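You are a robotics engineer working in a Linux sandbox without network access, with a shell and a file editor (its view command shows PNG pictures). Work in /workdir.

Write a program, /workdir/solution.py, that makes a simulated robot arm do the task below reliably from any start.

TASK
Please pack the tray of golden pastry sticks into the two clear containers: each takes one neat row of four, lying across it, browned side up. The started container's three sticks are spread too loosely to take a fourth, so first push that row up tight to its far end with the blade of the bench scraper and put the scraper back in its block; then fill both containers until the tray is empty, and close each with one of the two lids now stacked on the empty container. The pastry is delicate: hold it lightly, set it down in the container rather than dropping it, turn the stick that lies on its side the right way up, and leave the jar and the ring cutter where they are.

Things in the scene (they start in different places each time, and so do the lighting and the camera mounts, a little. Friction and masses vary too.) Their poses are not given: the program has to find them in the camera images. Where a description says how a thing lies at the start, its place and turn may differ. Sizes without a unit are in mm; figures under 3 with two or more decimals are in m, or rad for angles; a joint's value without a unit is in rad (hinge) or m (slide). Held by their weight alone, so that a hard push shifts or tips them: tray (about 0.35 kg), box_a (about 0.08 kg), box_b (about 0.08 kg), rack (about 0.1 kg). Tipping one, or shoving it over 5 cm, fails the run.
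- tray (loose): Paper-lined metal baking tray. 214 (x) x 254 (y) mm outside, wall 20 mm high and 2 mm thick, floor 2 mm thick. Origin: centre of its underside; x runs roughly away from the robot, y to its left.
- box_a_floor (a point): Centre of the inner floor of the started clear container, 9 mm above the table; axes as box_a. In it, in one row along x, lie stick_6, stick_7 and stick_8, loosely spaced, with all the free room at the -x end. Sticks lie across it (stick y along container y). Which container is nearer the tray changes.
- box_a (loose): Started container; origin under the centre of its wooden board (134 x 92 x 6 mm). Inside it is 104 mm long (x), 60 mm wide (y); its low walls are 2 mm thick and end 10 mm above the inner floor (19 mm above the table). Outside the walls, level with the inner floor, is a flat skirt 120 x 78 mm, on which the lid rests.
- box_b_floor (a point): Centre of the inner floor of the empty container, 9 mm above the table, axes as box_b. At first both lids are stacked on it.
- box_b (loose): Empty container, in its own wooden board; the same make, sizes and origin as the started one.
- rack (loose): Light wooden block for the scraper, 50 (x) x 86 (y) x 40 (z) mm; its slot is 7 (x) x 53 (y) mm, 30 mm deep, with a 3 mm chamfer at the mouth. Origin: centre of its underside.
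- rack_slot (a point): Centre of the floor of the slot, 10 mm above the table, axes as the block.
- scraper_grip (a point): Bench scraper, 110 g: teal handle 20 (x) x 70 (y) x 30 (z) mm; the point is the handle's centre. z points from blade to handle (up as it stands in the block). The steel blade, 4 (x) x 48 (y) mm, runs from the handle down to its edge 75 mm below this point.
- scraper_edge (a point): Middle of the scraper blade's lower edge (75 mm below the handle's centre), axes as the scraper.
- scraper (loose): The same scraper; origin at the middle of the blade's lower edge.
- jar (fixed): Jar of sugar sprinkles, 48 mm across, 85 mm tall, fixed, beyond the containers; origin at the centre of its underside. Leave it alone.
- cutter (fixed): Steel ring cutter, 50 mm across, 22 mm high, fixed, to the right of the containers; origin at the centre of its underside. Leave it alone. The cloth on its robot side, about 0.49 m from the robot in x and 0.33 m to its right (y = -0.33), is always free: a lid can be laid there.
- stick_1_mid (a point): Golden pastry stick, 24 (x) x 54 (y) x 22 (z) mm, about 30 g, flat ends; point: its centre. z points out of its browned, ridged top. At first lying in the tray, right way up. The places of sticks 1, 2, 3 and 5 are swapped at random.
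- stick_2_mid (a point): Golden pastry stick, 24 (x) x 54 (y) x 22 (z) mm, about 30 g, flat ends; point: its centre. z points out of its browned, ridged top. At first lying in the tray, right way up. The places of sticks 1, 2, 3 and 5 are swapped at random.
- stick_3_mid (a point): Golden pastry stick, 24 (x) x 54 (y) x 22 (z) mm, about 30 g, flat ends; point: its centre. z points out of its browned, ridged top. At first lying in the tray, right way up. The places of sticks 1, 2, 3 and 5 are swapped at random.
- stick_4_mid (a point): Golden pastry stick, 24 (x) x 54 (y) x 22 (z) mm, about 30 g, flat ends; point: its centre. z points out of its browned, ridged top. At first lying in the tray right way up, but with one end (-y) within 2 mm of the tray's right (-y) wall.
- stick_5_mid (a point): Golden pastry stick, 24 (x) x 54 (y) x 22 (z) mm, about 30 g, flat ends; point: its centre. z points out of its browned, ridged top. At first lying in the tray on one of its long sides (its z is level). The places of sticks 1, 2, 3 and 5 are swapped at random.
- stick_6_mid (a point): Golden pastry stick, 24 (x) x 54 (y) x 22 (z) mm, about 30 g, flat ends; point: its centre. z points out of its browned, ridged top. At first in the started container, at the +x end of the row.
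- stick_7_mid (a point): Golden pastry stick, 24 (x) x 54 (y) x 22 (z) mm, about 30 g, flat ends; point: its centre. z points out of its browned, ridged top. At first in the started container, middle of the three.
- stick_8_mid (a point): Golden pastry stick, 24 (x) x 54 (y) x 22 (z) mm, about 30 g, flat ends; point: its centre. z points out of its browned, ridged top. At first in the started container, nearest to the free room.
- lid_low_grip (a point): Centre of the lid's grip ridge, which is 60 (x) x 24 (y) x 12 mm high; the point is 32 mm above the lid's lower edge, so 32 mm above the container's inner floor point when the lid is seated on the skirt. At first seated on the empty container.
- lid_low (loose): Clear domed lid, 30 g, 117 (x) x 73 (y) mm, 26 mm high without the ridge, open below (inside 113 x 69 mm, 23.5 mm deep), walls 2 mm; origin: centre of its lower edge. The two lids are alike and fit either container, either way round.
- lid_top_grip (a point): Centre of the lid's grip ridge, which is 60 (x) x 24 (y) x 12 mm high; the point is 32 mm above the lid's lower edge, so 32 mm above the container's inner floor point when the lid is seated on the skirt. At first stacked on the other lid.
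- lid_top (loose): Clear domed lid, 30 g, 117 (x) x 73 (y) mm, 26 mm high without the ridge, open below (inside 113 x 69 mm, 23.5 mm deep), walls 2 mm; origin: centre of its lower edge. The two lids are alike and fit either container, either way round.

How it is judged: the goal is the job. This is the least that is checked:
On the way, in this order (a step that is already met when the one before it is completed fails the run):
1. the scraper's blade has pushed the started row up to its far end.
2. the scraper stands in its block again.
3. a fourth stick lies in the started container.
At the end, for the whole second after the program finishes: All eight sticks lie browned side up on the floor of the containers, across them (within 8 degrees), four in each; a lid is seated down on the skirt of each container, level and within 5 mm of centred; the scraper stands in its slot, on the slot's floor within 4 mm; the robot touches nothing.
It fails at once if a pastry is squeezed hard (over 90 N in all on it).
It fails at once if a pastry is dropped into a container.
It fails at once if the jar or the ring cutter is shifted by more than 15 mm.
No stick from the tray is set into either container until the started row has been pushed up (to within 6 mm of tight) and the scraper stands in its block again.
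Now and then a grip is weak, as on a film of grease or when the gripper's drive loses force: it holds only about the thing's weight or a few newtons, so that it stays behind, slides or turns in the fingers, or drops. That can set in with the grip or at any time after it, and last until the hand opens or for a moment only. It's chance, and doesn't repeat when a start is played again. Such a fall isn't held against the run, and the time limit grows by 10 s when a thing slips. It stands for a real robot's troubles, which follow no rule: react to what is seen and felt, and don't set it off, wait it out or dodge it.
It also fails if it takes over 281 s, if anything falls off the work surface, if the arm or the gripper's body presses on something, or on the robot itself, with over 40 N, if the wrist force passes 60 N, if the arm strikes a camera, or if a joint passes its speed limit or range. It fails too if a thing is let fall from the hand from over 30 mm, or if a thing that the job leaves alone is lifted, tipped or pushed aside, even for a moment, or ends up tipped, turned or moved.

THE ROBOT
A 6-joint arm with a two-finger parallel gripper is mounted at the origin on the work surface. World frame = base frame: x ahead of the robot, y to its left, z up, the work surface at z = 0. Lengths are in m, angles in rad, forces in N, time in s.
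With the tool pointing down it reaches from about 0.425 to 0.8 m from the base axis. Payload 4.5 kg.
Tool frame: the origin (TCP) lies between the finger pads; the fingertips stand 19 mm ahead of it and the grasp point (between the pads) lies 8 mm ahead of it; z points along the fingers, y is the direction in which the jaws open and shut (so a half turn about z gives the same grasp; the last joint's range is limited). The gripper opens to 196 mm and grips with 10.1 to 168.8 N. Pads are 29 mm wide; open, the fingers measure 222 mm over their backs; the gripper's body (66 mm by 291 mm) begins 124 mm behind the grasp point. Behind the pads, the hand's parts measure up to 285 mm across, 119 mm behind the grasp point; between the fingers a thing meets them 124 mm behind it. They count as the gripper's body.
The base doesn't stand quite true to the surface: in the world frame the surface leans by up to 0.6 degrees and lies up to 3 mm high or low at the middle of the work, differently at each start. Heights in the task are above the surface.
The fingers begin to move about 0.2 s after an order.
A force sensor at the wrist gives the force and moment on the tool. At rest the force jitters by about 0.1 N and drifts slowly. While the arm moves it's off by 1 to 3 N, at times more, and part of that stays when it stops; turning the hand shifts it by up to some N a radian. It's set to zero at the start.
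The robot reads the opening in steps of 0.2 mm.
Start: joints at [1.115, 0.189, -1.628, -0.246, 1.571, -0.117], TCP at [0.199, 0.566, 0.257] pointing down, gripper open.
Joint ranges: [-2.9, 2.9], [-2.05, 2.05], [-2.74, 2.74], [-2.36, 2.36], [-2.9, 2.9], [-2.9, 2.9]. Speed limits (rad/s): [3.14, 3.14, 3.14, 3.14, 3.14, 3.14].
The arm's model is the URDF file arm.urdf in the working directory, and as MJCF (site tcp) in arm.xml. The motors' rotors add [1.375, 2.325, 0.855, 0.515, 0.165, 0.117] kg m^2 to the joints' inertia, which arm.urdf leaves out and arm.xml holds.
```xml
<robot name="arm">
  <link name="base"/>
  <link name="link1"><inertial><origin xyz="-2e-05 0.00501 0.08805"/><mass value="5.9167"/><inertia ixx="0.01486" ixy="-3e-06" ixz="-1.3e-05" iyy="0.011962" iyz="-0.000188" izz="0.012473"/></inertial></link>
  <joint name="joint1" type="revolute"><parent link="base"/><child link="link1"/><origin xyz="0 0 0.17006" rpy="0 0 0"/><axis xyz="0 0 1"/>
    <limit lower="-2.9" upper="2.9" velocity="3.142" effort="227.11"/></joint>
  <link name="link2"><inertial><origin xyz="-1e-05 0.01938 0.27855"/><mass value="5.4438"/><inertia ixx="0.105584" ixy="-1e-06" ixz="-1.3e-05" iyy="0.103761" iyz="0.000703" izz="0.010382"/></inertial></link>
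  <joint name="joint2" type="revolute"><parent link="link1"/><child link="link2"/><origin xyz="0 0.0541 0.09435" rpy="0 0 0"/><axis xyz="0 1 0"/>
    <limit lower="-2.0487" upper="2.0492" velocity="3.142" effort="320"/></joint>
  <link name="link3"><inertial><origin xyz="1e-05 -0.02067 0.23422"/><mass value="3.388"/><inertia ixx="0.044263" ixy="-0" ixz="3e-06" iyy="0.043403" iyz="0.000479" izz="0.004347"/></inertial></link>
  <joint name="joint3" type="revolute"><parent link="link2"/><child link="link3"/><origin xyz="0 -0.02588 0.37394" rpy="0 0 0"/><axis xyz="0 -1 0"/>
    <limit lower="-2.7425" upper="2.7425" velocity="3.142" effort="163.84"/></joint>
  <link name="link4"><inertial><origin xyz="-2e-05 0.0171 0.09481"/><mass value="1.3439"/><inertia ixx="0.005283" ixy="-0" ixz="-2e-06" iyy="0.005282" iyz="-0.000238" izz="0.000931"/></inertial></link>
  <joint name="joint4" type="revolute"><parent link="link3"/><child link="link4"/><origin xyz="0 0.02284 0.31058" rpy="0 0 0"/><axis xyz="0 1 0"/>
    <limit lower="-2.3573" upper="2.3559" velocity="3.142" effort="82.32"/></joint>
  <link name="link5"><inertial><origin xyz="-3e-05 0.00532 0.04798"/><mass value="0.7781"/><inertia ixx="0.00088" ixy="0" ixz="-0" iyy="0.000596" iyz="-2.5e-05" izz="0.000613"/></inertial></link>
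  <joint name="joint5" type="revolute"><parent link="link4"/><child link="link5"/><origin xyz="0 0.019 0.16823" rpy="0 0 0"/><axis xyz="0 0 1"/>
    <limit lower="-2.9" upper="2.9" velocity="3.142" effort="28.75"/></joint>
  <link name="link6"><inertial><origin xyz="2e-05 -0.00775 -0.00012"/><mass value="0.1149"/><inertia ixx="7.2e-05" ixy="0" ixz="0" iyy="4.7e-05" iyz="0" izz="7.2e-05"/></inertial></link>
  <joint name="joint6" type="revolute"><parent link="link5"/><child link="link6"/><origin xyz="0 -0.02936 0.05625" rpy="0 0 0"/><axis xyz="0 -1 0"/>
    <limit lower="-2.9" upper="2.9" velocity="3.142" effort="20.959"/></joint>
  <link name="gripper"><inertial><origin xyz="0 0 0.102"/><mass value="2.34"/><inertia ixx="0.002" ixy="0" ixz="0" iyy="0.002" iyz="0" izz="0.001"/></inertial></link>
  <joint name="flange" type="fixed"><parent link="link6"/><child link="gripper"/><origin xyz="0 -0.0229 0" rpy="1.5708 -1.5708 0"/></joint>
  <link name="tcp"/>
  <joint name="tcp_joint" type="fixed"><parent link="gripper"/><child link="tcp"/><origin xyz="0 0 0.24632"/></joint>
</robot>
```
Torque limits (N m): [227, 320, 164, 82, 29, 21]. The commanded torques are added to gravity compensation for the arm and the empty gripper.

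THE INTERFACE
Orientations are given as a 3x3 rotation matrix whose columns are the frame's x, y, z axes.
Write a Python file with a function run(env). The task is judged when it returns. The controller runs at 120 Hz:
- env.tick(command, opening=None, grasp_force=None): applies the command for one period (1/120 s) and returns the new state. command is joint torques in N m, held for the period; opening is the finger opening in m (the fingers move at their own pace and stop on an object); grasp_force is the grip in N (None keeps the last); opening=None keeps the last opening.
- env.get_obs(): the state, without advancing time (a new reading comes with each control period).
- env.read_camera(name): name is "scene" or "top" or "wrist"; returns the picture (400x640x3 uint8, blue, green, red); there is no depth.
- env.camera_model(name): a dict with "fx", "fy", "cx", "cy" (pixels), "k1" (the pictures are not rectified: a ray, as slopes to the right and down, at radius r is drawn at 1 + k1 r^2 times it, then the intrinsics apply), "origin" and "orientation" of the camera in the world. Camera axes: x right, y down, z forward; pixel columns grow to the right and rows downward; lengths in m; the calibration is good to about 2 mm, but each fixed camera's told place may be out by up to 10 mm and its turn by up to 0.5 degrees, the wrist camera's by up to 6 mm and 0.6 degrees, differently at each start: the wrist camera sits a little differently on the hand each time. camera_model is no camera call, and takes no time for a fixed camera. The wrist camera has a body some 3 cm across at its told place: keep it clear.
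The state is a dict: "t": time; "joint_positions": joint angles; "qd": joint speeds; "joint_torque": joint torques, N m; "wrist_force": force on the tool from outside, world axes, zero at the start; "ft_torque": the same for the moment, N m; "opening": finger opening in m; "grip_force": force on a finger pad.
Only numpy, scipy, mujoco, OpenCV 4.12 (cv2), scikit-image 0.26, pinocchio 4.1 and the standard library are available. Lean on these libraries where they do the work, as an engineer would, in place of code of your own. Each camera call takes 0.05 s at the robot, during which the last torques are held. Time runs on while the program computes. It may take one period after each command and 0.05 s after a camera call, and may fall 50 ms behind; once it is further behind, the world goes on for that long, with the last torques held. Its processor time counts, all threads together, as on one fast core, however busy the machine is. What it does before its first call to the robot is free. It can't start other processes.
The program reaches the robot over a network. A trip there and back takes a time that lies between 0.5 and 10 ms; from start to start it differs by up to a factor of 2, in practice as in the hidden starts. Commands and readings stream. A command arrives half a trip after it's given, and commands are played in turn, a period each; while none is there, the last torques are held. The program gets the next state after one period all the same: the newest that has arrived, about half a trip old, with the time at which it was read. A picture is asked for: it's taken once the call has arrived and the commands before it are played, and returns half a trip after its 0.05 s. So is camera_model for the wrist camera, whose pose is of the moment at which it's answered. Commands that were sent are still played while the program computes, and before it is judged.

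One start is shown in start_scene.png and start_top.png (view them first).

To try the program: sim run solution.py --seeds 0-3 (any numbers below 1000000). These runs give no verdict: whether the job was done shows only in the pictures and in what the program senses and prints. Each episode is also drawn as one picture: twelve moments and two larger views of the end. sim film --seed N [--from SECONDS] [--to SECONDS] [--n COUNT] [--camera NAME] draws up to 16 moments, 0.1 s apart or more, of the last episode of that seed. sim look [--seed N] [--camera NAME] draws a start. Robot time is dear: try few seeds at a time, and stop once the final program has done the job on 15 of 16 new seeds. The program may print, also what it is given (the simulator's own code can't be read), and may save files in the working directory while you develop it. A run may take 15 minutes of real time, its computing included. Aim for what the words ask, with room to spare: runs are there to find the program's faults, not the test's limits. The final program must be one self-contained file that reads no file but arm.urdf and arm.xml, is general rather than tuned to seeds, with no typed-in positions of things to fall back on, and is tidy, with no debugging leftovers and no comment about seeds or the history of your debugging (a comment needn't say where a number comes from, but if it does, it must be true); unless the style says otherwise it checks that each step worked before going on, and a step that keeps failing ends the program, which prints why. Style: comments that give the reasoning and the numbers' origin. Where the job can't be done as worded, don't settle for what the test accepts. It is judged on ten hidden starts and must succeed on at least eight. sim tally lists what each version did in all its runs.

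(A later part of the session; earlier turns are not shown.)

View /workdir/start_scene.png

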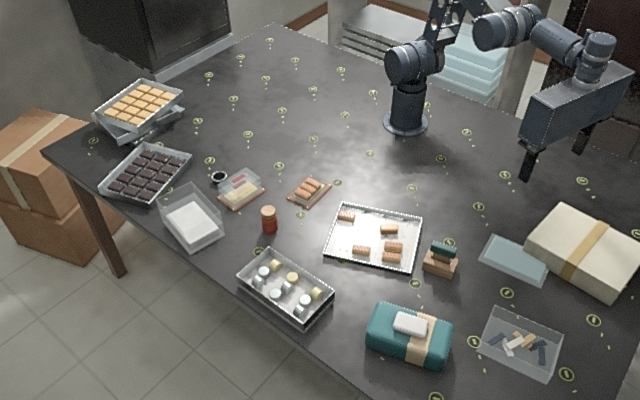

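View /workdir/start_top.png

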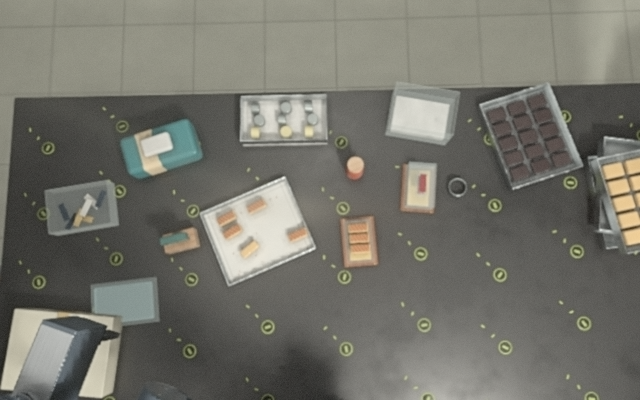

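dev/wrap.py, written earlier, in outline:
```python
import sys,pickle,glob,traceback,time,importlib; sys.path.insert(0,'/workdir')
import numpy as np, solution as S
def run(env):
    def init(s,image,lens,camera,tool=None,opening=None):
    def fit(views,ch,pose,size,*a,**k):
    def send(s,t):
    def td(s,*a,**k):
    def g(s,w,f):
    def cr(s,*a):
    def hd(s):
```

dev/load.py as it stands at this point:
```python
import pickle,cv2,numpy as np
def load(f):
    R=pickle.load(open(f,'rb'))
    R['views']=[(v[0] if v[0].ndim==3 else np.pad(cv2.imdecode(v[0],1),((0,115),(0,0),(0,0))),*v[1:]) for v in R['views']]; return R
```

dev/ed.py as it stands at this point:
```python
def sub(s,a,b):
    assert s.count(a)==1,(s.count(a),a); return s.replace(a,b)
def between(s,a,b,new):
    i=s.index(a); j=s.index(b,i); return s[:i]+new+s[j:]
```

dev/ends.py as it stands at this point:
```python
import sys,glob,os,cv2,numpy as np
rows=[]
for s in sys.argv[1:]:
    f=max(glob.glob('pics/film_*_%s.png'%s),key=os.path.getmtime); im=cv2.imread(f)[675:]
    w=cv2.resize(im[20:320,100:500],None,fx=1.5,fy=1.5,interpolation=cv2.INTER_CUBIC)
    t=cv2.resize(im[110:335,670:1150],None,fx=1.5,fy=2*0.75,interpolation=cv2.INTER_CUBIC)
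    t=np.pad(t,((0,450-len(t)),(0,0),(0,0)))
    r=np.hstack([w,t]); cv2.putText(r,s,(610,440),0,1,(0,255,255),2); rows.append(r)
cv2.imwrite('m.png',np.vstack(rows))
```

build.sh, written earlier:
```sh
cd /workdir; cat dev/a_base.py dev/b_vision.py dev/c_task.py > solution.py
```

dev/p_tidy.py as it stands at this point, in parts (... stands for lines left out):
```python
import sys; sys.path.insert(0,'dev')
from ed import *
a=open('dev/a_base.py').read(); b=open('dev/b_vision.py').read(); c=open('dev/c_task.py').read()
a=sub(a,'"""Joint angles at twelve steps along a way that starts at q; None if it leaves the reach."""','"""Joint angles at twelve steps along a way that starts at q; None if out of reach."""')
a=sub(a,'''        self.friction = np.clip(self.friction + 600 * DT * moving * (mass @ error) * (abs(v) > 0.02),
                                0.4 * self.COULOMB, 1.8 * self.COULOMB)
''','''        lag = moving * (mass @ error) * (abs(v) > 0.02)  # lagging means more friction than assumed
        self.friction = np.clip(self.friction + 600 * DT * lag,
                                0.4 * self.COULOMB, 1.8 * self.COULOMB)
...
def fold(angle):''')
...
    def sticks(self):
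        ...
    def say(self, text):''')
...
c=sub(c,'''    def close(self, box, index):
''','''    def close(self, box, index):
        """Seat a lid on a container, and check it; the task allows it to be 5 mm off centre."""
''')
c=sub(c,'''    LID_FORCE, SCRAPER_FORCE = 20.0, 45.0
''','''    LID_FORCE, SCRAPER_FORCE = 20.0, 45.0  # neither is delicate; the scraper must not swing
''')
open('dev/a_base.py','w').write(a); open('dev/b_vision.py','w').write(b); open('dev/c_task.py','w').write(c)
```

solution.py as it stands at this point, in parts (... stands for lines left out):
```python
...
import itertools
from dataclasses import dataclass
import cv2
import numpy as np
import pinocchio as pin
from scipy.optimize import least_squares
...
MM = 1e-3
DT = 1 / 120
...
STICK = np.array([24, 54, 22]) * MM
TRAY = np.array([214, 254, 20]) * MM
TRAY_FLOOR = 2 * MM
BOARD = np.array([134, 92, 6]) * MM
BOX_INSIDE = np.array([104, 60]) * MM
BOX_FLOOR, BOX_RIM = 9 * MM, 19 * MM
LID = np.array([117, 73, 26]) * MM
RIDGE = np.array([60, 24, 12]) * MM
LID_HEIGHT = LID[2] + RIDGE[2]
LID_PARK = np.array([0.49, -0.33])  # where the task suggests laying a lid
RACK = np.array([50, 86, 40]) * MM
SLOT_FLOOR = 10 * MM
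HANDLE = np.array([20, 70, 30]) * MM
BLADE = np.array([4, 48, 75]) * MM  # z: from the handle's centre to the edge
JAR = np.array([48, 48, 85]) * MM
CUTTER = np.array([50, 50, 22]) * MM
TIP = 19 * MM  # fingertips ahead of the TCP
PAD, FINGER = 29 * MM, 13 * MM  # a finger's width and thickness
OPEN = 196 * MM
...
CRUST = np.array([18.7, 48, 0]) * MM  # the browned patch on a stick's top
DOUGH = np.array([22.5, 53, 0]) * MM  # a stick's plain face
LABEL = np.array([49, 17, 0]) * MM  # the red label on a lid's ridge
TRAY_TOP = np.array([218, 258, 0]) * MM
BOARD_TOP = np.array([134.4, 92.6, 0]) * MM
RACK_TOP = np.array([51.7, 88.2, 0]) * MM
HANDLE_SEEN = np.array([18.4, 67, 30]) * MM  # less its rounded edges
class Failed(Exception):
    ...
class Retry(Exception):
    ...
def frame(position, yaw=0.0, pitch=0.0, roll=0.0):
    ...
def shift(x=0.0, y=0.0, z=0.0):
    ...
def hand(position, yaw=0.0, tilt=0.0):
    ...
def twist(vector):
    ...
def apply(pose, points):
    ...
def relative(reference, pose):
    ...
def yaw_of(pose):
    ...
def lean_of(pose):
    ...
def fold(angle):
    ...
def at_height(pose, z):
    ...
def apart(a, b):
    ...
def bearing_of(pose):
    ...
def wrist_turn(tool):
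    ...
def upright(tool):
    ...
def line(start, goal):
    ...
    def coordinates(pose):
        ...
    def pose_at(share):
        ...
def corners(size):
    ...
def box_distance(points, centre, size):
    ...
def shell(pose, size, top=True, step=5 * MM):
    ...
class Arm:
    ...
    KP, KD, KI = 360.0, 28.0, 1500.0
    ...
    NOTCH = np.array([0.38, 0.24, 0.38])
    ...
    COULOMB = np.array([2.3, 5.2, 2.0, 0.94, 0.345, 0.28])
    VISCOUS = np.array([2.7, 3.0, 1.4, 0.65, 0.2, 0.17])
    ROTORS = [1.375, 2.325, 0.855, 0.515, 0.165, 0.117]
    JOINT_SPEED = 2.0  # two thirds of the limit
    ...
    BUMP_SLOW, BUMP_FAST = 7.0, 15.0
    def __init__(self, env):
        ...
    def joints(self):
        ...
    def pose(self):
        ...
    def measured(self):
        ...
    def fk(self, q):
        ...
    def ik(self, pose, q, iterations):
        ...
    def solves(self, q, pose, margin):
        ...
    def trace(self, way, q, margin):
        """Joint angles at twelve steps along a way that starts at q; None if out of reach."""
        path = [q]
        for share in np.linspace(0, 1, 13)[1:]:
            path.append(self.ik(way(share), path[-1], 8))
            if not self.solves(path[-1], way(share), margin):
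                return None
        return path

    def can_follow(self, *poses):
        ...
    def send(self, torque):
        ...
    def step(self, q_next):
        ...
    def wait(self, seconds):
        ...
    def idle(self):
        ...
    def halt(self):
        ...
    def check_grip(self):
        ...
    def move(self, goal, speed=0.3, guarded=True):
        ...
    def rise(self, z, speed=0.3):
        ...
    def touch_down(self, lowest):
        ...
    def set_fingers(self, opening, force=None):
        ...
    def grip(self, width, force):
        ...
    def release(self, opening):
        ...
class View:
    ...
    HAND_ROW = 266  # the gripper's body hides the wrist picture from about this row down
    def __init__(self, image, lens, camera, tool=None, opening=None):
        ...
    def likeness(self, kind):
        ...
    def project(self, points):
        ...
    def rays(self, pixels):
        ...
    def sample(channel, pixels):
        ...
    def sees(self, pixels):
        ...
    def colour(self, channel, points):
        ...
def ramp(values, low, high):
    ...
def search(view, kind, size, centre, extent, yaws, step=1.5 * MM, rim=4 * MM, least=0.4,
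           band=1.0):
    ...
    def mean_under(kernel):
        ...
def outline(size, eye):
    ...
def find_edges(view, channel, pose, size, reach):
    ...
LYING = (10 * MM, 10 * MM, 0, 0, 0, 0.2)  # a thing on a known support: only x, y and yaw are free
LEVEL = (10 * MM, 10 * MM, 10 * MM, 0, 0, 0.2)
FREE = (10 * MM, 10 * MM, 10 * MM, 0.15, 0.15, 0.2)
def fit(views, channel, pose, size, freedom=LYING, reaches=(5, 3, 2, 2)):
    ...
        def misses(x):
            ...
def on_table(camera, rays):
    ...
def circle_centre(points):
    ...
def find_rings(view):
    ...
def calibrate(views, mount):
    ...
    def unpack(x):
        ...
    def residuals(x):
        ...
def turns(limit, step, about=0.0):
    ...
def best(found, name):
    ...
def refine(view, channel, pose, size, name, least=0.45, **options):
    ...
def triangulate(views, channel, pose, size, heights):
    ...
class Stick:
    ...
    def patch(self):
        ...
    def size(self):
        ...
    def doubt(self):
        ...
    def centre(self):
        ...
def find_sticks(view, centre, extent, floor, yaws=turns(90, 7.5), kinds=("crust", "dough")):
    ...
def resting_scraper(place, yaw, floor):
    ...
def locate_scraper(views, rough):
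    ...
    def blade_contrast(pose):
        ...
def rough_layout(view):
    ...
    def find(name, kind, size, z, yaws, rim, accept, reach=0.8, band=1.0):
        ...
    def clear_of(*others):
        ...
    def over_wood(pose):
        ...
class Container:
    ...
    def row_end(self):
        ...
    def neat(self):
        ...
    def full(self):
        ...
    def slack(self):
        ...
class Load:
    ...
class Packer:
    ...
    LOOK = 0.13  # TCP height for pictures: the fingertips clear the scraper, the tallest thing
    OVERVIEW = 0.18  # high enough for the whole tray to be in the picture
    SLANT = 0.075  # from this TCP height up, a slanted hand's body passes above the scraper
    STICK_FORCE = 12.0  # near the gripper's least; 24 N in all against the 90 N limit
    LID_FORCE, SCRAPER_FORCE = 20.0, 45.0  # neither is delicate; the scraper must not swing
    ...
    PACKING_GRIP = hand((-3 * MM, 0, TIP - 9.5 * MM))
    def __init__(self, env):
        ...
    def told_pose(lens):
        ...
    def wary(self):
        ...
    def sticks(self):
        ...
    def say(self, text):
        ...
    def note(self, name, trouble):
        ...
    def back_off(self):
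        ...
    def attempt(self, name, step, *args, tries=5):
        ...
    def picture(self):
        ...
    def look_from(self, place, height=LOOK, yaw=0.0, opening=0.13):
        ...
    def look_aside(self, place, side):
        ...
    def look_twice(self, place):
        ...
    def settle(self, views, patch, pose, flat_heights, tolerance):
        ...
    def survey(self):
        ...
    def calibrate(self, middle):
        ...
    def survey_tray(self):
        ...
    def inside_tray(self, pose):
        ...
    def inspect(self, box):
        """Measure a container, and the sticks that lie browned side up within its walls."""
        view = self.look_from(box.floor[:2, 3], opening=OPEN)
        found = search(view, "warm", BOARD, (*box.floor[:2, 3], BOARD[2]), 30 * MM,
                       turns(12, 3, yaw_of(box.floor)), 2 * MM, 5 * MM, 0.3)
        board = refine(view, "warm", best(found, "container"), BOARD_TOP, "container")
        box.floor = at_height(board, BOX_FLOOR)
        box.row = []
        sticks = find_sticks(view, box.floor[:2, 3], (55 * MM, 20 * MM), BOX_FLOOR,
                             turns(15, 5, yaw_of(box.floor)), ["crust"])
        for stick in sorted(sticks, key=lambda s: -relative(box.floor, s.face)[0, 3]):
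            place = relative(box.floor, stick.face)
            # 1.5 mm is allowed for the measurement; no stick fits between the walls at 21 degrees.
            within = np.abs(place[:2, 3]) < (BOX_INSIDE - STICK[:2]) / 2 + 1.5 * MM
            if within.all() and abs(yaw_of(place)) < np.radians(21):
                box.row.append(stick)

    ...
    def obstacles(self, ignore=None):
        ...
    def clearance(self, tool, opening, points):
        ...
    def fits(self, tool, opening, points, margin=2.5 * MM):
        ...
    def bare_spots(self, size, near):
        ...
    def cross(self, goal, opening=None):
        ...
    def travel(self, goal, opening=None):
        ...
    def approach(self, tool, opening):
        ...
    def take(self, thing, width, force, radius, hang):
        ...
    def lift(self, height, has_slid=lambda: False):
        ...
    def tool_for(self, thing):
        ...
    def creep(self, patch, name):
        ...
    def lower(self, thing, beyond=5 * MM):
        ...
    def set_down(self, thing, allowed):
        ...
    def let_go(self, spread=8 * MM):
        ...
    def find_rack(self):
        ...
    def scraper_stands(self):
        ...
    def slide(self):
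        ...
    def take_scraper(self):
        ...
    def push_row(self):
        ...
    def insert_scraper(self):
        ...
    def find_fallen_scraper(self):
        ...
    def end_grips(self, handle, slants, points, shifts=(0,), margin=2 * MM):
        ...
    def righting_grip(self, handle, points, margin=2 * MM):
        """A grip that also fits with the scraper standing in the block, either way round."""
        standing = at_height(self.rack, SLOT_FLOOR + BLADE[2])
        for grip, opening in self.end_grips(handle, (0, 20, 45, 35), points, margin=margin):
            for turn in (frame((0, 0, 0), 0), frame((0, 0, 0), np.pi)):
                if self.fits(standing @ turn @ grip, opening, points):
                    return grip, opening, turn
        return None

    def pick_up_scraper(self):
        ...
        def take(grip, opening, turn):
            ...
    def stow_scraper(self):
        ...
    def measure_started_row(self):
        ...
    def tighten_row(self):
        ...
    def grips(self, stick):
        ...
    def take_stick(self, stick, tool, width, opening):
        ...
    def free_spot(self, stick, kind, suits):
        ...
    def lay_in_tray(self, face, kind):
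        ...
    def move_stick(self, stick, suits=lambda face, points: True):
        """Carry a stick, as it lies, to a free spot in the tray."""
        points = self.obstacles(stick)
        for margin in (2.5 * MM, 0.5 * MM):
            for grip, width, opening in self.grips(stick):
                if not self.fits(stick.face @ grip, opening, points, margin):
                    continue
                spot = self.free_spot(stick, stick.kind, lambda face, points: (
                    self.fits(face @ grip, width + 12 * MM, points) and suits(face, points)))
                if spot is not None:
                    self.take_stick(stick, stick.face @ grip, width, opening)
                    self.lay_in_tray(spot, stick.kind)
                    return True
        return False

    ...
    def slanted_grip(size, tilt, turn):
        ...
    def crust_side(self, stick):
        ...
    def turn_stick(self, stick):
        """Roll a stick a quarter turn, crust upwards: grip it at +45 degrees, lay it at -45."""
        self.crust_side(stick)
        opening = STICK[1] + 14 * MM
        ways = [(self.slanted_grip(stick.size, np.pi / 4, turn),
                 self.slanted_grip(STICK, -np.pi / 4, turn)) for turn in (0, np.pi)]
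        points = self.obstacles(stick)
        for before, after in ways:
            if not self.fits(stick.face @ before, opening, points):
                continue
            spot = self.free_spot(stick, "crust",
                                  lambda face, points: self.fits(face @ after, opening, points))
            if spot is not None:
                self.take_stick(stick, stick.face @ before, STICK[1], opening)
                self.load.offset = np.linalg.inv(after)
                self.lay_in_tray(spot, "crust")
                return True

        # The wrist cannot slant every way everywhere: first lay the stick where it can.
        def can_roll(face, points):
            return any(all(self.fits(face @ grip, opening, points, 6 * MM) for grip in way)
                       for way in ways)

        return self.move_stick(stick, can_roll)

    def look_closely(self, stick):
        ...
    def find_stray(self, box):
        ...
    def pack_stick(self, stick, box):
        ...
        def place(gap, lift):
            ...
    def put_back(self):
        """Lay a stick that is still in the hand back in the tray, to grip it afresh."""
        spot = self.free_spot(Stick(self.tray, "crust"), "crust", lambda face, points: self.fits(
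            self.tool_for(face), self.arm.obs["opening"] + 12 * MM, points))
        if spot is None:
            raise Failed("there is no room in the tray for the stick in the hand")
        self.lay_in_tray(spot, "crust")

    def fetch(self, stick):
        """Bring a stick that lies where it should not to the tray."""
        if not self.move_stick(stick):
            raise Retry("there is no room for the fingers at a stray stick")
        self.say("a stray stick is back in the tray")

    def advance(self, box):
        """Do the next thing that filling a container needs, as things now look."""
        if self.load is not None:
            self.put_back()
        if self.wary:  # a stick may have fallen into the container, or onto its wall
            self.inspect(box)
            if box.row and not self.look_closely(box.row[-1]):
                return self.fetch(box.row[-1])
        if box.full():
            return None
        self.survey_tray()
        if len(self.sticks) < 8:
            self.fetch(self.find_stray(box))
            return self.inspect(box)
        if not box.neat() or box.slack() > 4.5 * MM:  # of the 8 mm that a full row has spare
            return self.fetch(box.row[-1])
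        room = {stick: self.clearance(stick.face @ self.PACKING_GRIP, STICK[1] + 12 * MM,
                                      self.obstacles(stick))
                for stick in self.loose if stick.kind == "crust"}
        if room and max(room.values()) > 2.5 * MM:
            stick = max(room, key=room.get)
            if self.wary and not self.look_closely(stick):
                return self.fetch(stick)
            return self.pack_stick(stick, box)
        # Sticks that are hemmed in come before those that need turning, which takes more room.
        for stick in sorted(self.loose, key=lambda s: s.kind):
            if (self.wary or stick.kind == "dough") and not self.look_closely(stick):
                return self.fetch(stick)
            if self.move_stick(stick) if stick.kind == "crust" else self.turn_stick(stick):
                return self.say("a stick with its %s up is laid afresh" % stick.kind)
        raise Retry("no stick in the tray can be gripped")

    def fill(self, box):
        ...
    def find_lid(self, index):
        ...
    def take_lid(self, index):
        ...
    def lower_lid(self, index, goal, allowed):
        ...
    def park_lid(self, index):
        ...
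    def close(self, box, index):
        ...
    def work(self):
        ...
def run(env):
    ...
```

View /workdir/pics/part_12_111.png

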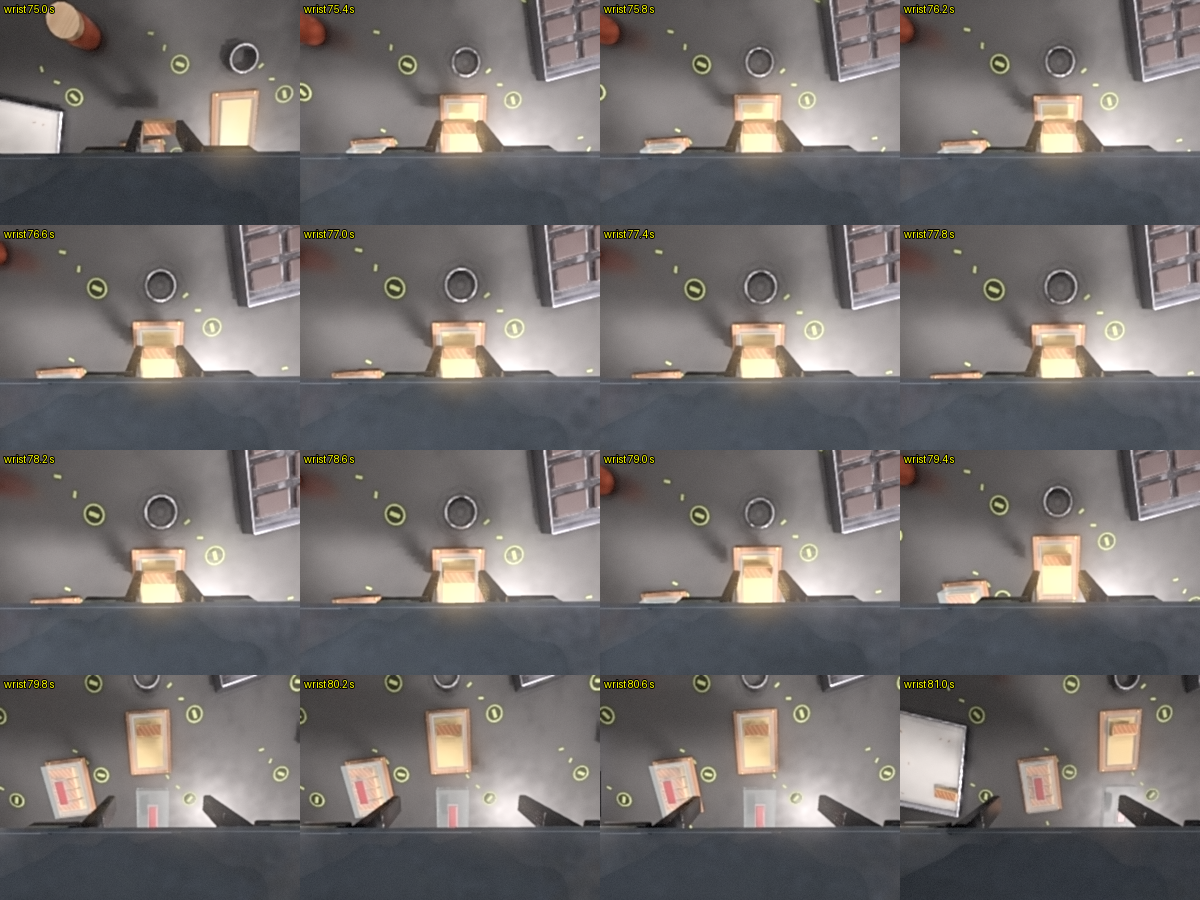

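```bash
cd /workdir && sim film --seed 111 --from 67 --to 70.0 --n 16 --camera wrist; sim film --seed 111 --from 75.7 --to 78.0 --n 2 --camera wrist; sim film --seed 111 --from 80.1 --to 101.5 --n 2 --camera wrist; python3 -c "
import cv2,glob,os,numpy as np
fs=sorted(glob.glob('pics/part_*_111.png'),key=os.path.getmtime)[-3:]
a=cv2.imread(fs[0]); b=cv2.imread(fs[1]); c=cv2.imread(fs[2])
T=[cv2.resize(b[165:305,x+250:x+390],(300,300),interpolation=cv2.INTER_CUBIC) for x in (0,600)]+[cv2.resize(c[60:210,x+225:x+375],(300,300),interpolation=cv2.INTER_CUBIC) for x in (0,600)]
cv2.imwrite('m.png',np.vstack([a,np.hstack(T)]))"
```

View /workdir/m.png

```text
picture: /workdir/pics/part_13_111.png
picture: /workdir/pics/part_14_111.png
picture: /workdir/pics/part_15_111.png
```

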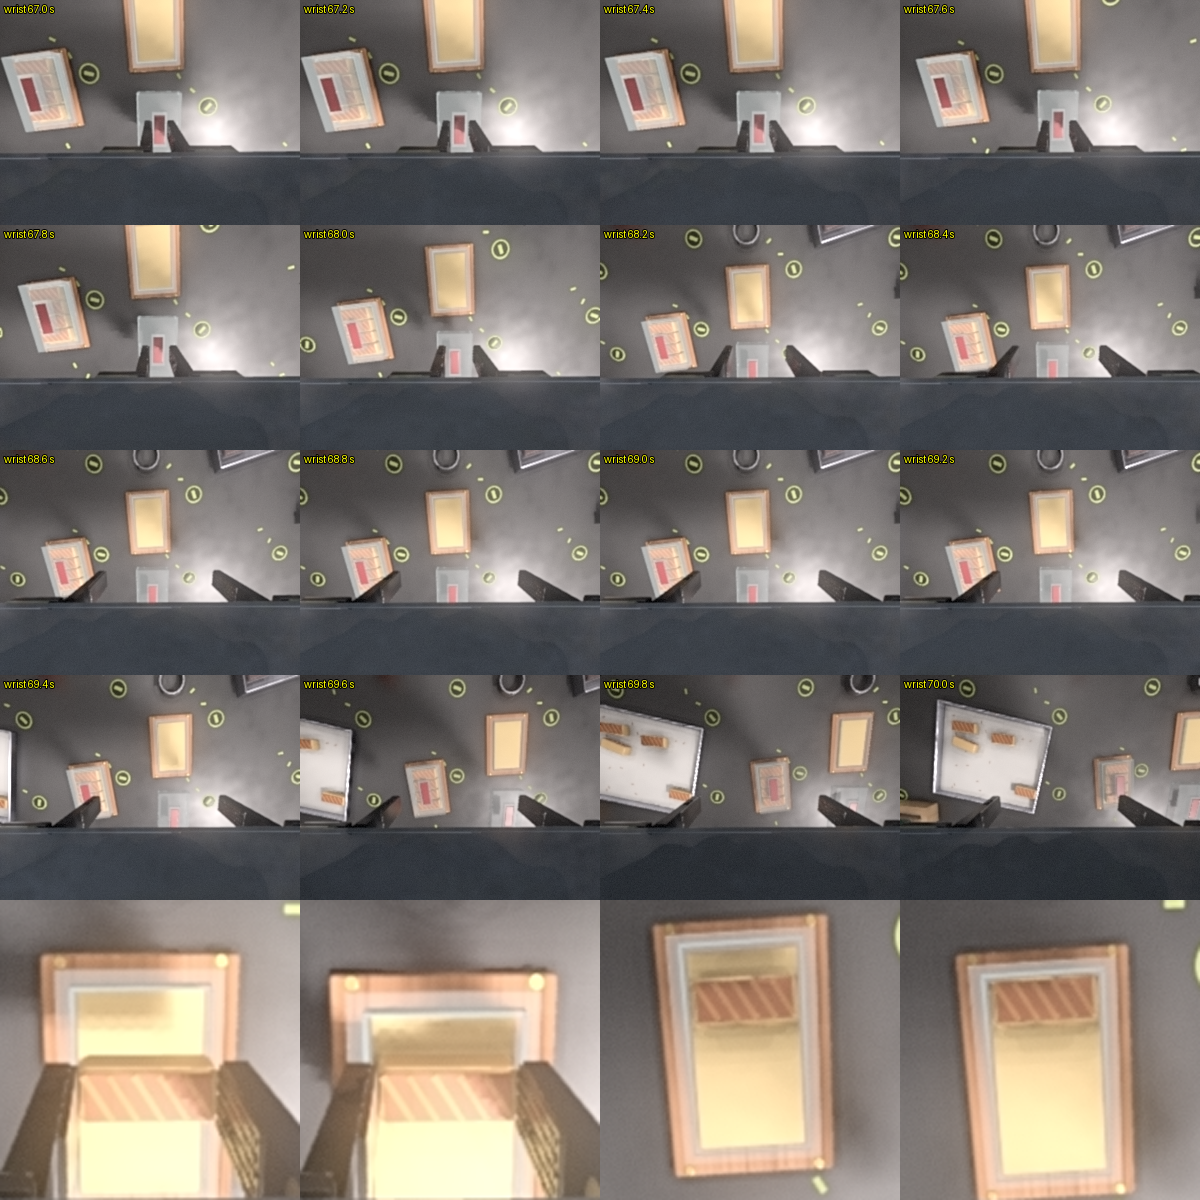

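```bash
cd /workdir && cat > dev/short.py <<'E'
import sys; sys.path[:0]=['/workdir','/workdir/dev']
import wrap; S=wrap.S
def work(s):
    s.survey(); s.inspect(s.started)
    s.attempt("close", s.close, s.started, 1); s.attempt("park", s.park_lid, 0)
    print(s.empty.floor[:2,3]); s.inspect(s.empty); print(s.empty.floor[:2,3])
S.Packer.work=work
run=wrap.run
E
sim run dev/short.py --seeds 111; cat dev/show.py
```

```text
seed 111: ran (37.18 s, 1.48 s of it while the program computed)
  peaks (forces smoothed over 0.04 s; joint_speed as a share of its limit): {'wrist_N': 6.51, 'joint_speed': 0.62}
  printed:
     11.5 s  calibrated to 0.19 mm
     25.6 s  a lid is seated, 0.1 mm off centre
    [ 0.54646346 -0.32496142]
    [ 0.53525846 -0.32388319]
     35.6 s  done
    minq {'218': 1.0, '19': 0.38, '22': 1.0, '134': 0.61, '49': 0.98}
    18.7 grip 23.9 20.0N | creep -0.1 | 22.8 touch -0.1 | 29.9 grip 23.9 20.0N | 33.5 touch 0.4
    data/r_28674_310.pkl
seed 111 drawn, picture: /workdir/pics/film_33_111.png
1 run
import sys,pickle; sys.path.insert(0,'/workdir')
from solution import *
from load import load; R=load(sys.argv[1]); t0,t1=float(sys.argv[2]),float(sys.argv[3]); out=[]
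for n,(im,lens,cam,tool,op,t) in enumerate(R['views']):
    if not t0<=t<=t1: continue
    v=View(im,lens,cam,tool,op); big=cv2.resize(im,None,fx=2,fy=2,interpolation=cv2.INTER_CUBIC)
    for vs,ch,p0,p,size,q in R['fits']:
        if n in vs:
            pts,_=outline(size,relative(p,cam)[:3,3])
            for u in v.project(apply(p,pts))[::2]: cv2.circle(big,tuple((u*2+.5).round().astype(int)),1,(0,255,0) if q>.45 else (0,0,255),-1)
            cv2.putText(big,'%.2f'%q,tuple((v.project(p[:3,3])*2).astype(int)),0,.5,(255,0,0),2)
    big=big[:550,240:1040].copy(); cv2.putText(big,'%d t=%.1f'%(n,t),(5,25),0,.9,(0,255,255),2); out.append(big)
k=3 if len(out)<=9 else 4 if len(out)<=20 else 6
while len(out)%k: out.append(out[0]*0)
m=np.vstack([np.hstack(out[i:i+k]) for i in range(0,len(out),k)]); s=2000/m.shape[1]
cv2.imwrite('m.png',cv2.resize(m,None,fx=s,fy=s,interpolation=cv2.INTER_AREA))
```

```bash
cd /workdir && cat > dev/t_box.py <<'E'
import sys; sys.path[:0]=['/workdir','/workdir/dev']
from solution import *; from load import load
R=load('data/r_28674_310.pkl')
im,lens,cam,tool,op,t=R['views'][-1]; v=View(im,lens,cam,tool,op)
f=[f for f in R['fits'] if f[4][0]>0.13 and f[4][0]<0.14][-1]
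print(f[2][:3,3],f[3][:3,3],f[5])
found=search(v,"warm",BOARD,(0.5465,-0.325,BOARD[2]),30*MM,turns(12,3,yaw_of(f[3])),2*MM,5*MM,0.3)
print([(p[:2,3],s) for p,s in found])
found=search(v,"warm",BOARD,(0.5465,-0.325,BOARD[2]),30*MM,turns(12,3,yaw_of(f[3])),2*MM,5*MM,0.3,band=6*MM)
print([(p[:2,3],s) for p,s in found])
found=search(v,"crust",BOARD,(0.5465,-0.325,BOARD[2]),30*MM,turns(12,3,yaw_of(f[3])),2*MM,5*MM,0.3,band=6*MM)
print([(p[:2,3],s) for p,s in found])
g=lambda a:cv2.cvtColor(np.clip(a,0,255).astype(np.uint8),cv2.COLOR_GRAY2BGR)
T=[im,g(v.warm*2+50),g(v.likeness('warm')*255),g(v.likeness('crust')*255)]
cv2.imwrite('m.png',cv2.resize(np.hstack([x[40:270,230:410] for x in T]),None,fx=2,fy=2))
E
python3 dev/t_box.py
```

View /workdir/m.png

```text
[ 0.53646346 -0.32296142  0.006     ] [ 0.53525846 -0.32388319  0.006     ] 0.60625
[(array([ 0.5365, -0.323 ]), np.float32(0.55095375))]
[(array([ 0.5505, -0.323 ]), np.float32(0.69191897))]
[(array([ 0.5505, -0.323 ]), np.float32(0.66337))]
```

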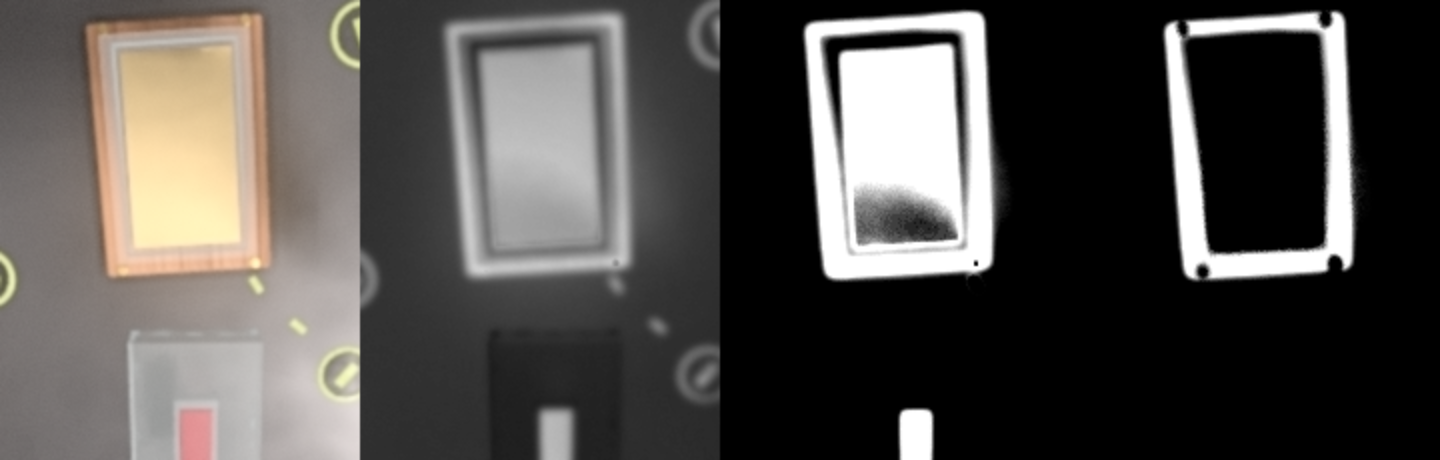

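```bash
cd /workdir && cat > dev/t_box2.py <<'E'
import sys,glob; sys.path[:0]=['/workdir','/workdir/dev']
from solution import *; from load import load
rng=np.random.default_rng(0)
V={'old':("warm",BOARD,5*MM,1.0),'band':("warm",BOARD,5*MM,6*MM),'band+':("warm",BOARD+(3*MM,3*MM,0),5*MM,7*MM),'band+8':("warm",BOARD+(3*MM,3*MM,0),8*MM,7*MM),'crust':("crust",BOARD+(2*MM,2*MM,0),5*MM,7*MM)}
res={k:[] for k in V}; Q=[]; W=[]
for fn in sorted(glob.glob('data/r_*.pkl')):
    try: R=load(fn)
    except Exception as e: continue
    for vs,ch,p0,p,size,q in R['fits']:
        if not(0.13<size[0]<0.14 and len(vs)==1): continue
        im,lens,cam,tool,op,t=R['views'][vs[0]]
        if tool is None: continue
        v=View(im,lens,cam,tool,op)
        c=[fit([v],'warm',p@shift(dx*MM,dy*MM),BOARD_TOP) for dx,dy in((0,0),(14,0),(-14,0),(0,15),(0,-15))]
        c.sort(key=lambda x:-x[1]); p,q=c[0]; Q.append((round(q,2),fn,t)); W.append(max([x[1] for x in c if apart(x[0],p)>3*MM],default=0))
        for k,(kind,sz,rim,band) in V.items():
            sc=lambda at,e:max([s for _,s in search(v,kind,sz,at[:3,3],e,turns(3,3,yaw_of(p)),2*MM,rim,-1+1.001,band)[:1]],default=0)
            good=sc(p,3*MM); bad=max(sc(p@shift(dx*MM,dy*MM),7*MM) for dx,dy in((15,0),(-15,0),(0,15),(0,-15)))
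            res[k].append((good,good-bad))
print(len(Q),sorted(Q)[:6],'wrong q max',np.sort(W)[-5:])
for k,r in res.items():
    r=np.array(r); print(k,'score min',np.sort(r[:,0])[:4].round(2),'margin',np.sort(r[:,1])[:6].round(2),np.median(r[:,1]))
E
python3 dev/t_box2.py
```

```text
81 [(np.float64(0.9), 'data/r_26840_201.pkl', 97.95), (np.float64(0.9), 'data/r_26840_201.pkl', 128.2167), (np.float64(0.91), 'data/r_26302_603.pkl', 21.1833), (np.float64(0.91), 'data/r_26840_201.pkl', 133.0667), (np.float64(0.92), 'data/r_26836_603.pkl', 118.625), (np.float64(0.92), 'data/r_26840_201.pkl', 17.15)] wrong q max [0.63125 0.63125 0.63125 0.63125 0.6375 ]
old score min [0.48 0.49 0.53 0.55] margin [0.   0.01 0.01 0.01 0.01 0.01] 0.052019894
band score min [0.66 0.66 0.67 0.67] margin [0.19 0.19 0.2  0.2  0.2  0.2 ] 0.26797307
band+ score min [0.6  0.6  0.6  0.61] margin [0.16 0.17 0.17 0.17 0.18 0.18] 0.26551396
band+8 score min [0.6  0.61 0.61 0.61] margin [0.16 0.17 0.18 0.18 0.18 0.19] 0.282162
crust score min [0.59 0.6  0.6  0.6 ] margin [0.15 0.15 0.15 0.15 0.16 0.16] 0.24159122
```

```bash
cd /workdir && cat > dev/t_marg.py <<'E'
import sys,glob; sys.path[:0]=['/workdir','/workdir/dev']
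from solution import *; from load import load
# size key -> search arguments as the program uses them
V={'block':(RACK_TOP,"block",RACK,dict(),(8,8)),'tray':(TRAY_TOP,"rim",TRAY_TOP,dict(band=5*MM),(8,8)),
   'crust':(CRUST,"crust",CRUST,dict(),(9,12)),'dough':(DOUGH,"dough",DOUGH,dict(),(9,12)),'label':(LABEL,"label",LABEL,dict(step=2*MM),(12,9))}
res={k:[] for k in V}
for fn in sorted(glob.glob('data/r_*.pkl'))[-9:]:
    R=load(fn); cache={}
    for vs,ch,p0,p,size,q in R['fits']:
        for k,(sz,kind,ssz,kw,(ex,ey)) in V.items():
            if len(vs)==1 and np.allclose(size,sz) and q>0.55 and R['views'][vs[0]][3] is not None:
                if vs[0] not in cache: cache={vs[0]:View(*R['views'][vs[0]][:5])}
                v=cache[vs[0]]
                sc=lambda at,e:max([s for _,s in search(v,kind,ssz,at[:3,3],e,turns(2,2,yaw_of(p)),least=0.001,**kw)[:1]],default=0)
                good=sc(p,3.1*MM); bad=max(sc(p@shift(dx*MM,dy*MM),2.1*MM) for dx,dy in((ex,0),(-ex,0),(0,ey),(0,-ey)))
                res[k].append((good,good-bad,q,fn[7:-4],round(R['views'][vs[0]][5],1)))
for k,r in res.items():
    a=np.array([x[:3] for x in r],float)
    print(k,len(r),'score',np.sort(a[:,0])[:4].round(2),'margin',np.sort(a[:,1])[:6].round(2),'median %.2f'%np.median(a[:,1]),'q',np.sort(a[:,2])[:4].round(2),[x[3:] for x in sorted(r,key=lambda x:x[1])[:3]])
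E
python3 dev/t_marg.py
```

```text
block 27 score [0.53 0.53 0.53 0.53] margin [0.06 0.06 0.07 0.07 0.1  0.1 ] median 0.13 q [0.75 0.78 0.78 0.78] [('27232_201', 99.2), ('27062_201', 38.5), ('27232_201', 27.1)]
tray 49 score [0.55 0.55 0.55 0.56] margin [0.19 0.19 0.19 0.2  0.2  0.2 ] median 0.25 q [0.98 0.98 0.99 0.99] [('28206_265', 91.0), ('28206_265', 47.5), ('28206_265', 113.8)]
crust 265 score [0.46 0.46 0.46 0.47] margin [0.06 0.06 0.07 0.07 0.07 0.08] median 0.25 q [0.75 0.75 0.8  0.82] [('28206_265', 162.3), ('27507_726', 45.7), ('27514_32', 43.6)]
dough 53 score [0.77 0.77 0.77 0.78] margin [0.2  0.21 0.21 0.22 0.22 0.22] median 0.24 q [0.69 0.69 0.7  0.72] [('27112_791', 12.7), ('27514_32', 12.9), ('27514_32', 101.1)]
label 11 score [0.56 0.63 0.64 0.66] margin [-0.    0.08  0.14  0.15  0.16  0.16] median 0.16 q [0.88 0.94 0.94 0.97] [('28674_310', 20.4), ('28206_265', 74.1), ('28206_265', 172.7)]
```

```bash
cd /workdir && cat > dev/p_box.py <<'E'
import sys; sys.path.insert(0,'dev')
from ed import *
c=open('dev/c_task.py').read()
c=sub(c,'''        found = search(view, "warm", BOARD, (*box.floor[:2, 3], BOARD[2]), 30 * MM,
                       turns(12, 3, yaw_of(box.floor)), 2 * MM, 5 * MM, 0.3)
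        board = refine(view, "warm", best(found, "container"), BOARD_TOP, "container")
''','''        # Only the 6 mm of bare wood round the skirt counts, since the golden floor's edge, 15 mm
        # further in, looks like the board's. An outline shifted onto it fits by 65 % at most.
        found = search(view, "warm", BOARD, (*box.floor[:2, 3], BOARD[2]), 30 * MM,
                       turns(12, 3, yaw_of(box.floor)), 2 * MM, 5 * MM, 0.3, band=6 * MM)
        board = refine(view, "warm", best(found, "container"), BOARD_TOP, "container", 0.7)
''')
c=sub(c,'''                    self.lay_in_tray(spot, stick.kind)
''','''                    self.lay_in_tray(spot, stick.kind)
                    self.say("a stick is moved to a free spot in the tray")
''')
c=sub(c,'''                self.lay_in_tray(spot, "crust")
                return True
''','''                self.lay_in_tray(spot, "crust")
                self.say("a stick is rolled a quarter turn")
                return True
''')
c=sub(c,'''        self.say("a stray stick is back in the tray")
''','')
c=sub(c,'''                return self.say("a stick with its %s up is laid afresh" % stick.kind)
''','''                return None
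''')
open('dev/c_task.py','w').write(c)
E
python3 dev/p_box.py && sh dev/build.sh && awk 'length>100{print FILENAME":"FNR": "$0}' solution.py; sim run solution.py --seeds 200-203; sim tally | grep stands; python3 dev/ends.py 200 201 202 203
```

```text
seed 200: ran (161.32 s, 3.17 s of it while the program computed)
  peaks (forces smoothed over 0.04 s; joint_speed as a share of its limit): {'wrist_N': 6.51, 'joint_speed': 0.64}
  printed:
     11.4 s  calibrated to 0.18 mm
     39.1 s  the row is -0.1 mm from tight, the scraper stands in its block
     50.7 s  a stick is packed, 4 in the row
     61.8 s  a lid is seated, 0.1 mm off centre
     83.3 s  a stick is packed, 1 in the row
     95.5 s  a stick is packed, 2 in the row
    104.1 s  a stick is moved to a free spot in the tray
    115.1 s  a stick is packed, 3 in the row
    125.2 s  a stick is moved to a free spot in the tray
    137.5 s  a stick is rolled a quarter turn
    149.1 s  a stick is packed, 4 in the row
    159.8 s  a lid is seated, 0.6 mm off centre
    159.8 s  done
seed 201: ran (184.05 s, 3.77 s of it while the program computed)
  peaks (forces smoothed over 0.04 s; joint_speed as a share of its limit): {'wrist_N': 6.51, 'joint_speed': 0.64}
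  printed:
     11.5 s  calibrated to 0.39 mm
     37.7 s  the row is 0.1 mm from tight, the scraper stands in its block
     48.2 s  a stick is packed, 4 in the row
     59.6 s  a lid is seated, 0.0 mm off centre
     81.2 s  a stick is packed, 1 in the row
     92.8 s  a stick is packed, 2 in the row
    100.9 s  a stick is moved to a free spot in the tray
    106.9 s  filling: the grip is weak
    121.9 s  a stick is packed, 3 in the row
    132.3 s  a stick is moved to a free spot in the tray
    147.6 s  a stick is rolled a quarter turn
    155.9 s  filling: the grip is weak
    170.8 s  a stick is packed, 4 in the row
    182.5 s  a lid is seated, 0.1 mm off centre
    182.5 s  done
seed 202: ran (170.49 s, 3.27 s of it while the program computed)
  peaks (forces smoothed over 0.04 s; joint_speed as a share of its limit): {'wrist_N': 6.5, 'joint_speed': 0.64}
  printed:
     11.6 s  calibrated to 0.19 mm
     41.7 s  the row is 0.1 mm from tight, the scraper stands in its block
     54.0 s  a stick is packed, 4 in the row
     65.0 s  a lid is seated, 0.3 mm off centre
     79.9 s  filling: it slipped out of the fingers
     94.2 s  a stick is packed, 1 in the row
    104.5 s  a stick is packed, 2 in the row
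    113.0 s  a stick is moved to a free spot in the tray
    123.8 s  a stick is packed, 3 in the row
    133.0 s  a stick is moved to a free spot in the tray
    146.0 s  a stick is rolled a quarter turn
    157.4 s  a stick is packed, 4 in the row
    169.0 s  a lid is seated, 0.4 mm off centre
    169.0 s  done
seed 203: ran (171.71 s, 3.38 s of it while the program computed)
  peaks (forces smoothed over 0.04 s; joint_speed as a share of its limit): {'wrist_N': 6.72, 'joint_speed': 0.64}
  printed:
     13.1 s  calibrated to 0.46 mm
     40.2 s  the row is 0.0 mm from tight, the scraper stands in its block
     44.5 s  filling: it slipped out of the fingers
     59.8 s  a stick is packed, 4 in the row
     70.9 s  a lid is seated, 0.3 mm off centre
     91.9 s  a stick is packed, 1 in the row
    103.3 s  a stick is packed, 2 in the row
    111.8 s  a stick is moved to a free spot in the tray
    123.0 s  a stick is packed, 3 in the row
    133.1 s  a stick is moved to a free spot in the tray
    146.6 s  a stick is rolled a quarter turn
    159.3 s  a stick is packed, 4 in the row
    170.2 s  a lid is seated, 0.5 mm off centre
    170.2 s  done
seed 200 drawn, picture: /workdir/pics/film_37_200.png
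seed 201 drawn, picture: /workdir/pics/film_37_201.png
seed 202 drawn, picture: /workdir/pics/film_37_202.png
seed 203 drawn, picture: /workdir/pics/film_37_203.png
4 run
version 14, solution.py as it stands: 4 runs, on seeds 200-203; peak wrist force 7 N, highest fall 3 mm, largest shift of a thing to be left alone 0 mm
```

View /workdir/m.png

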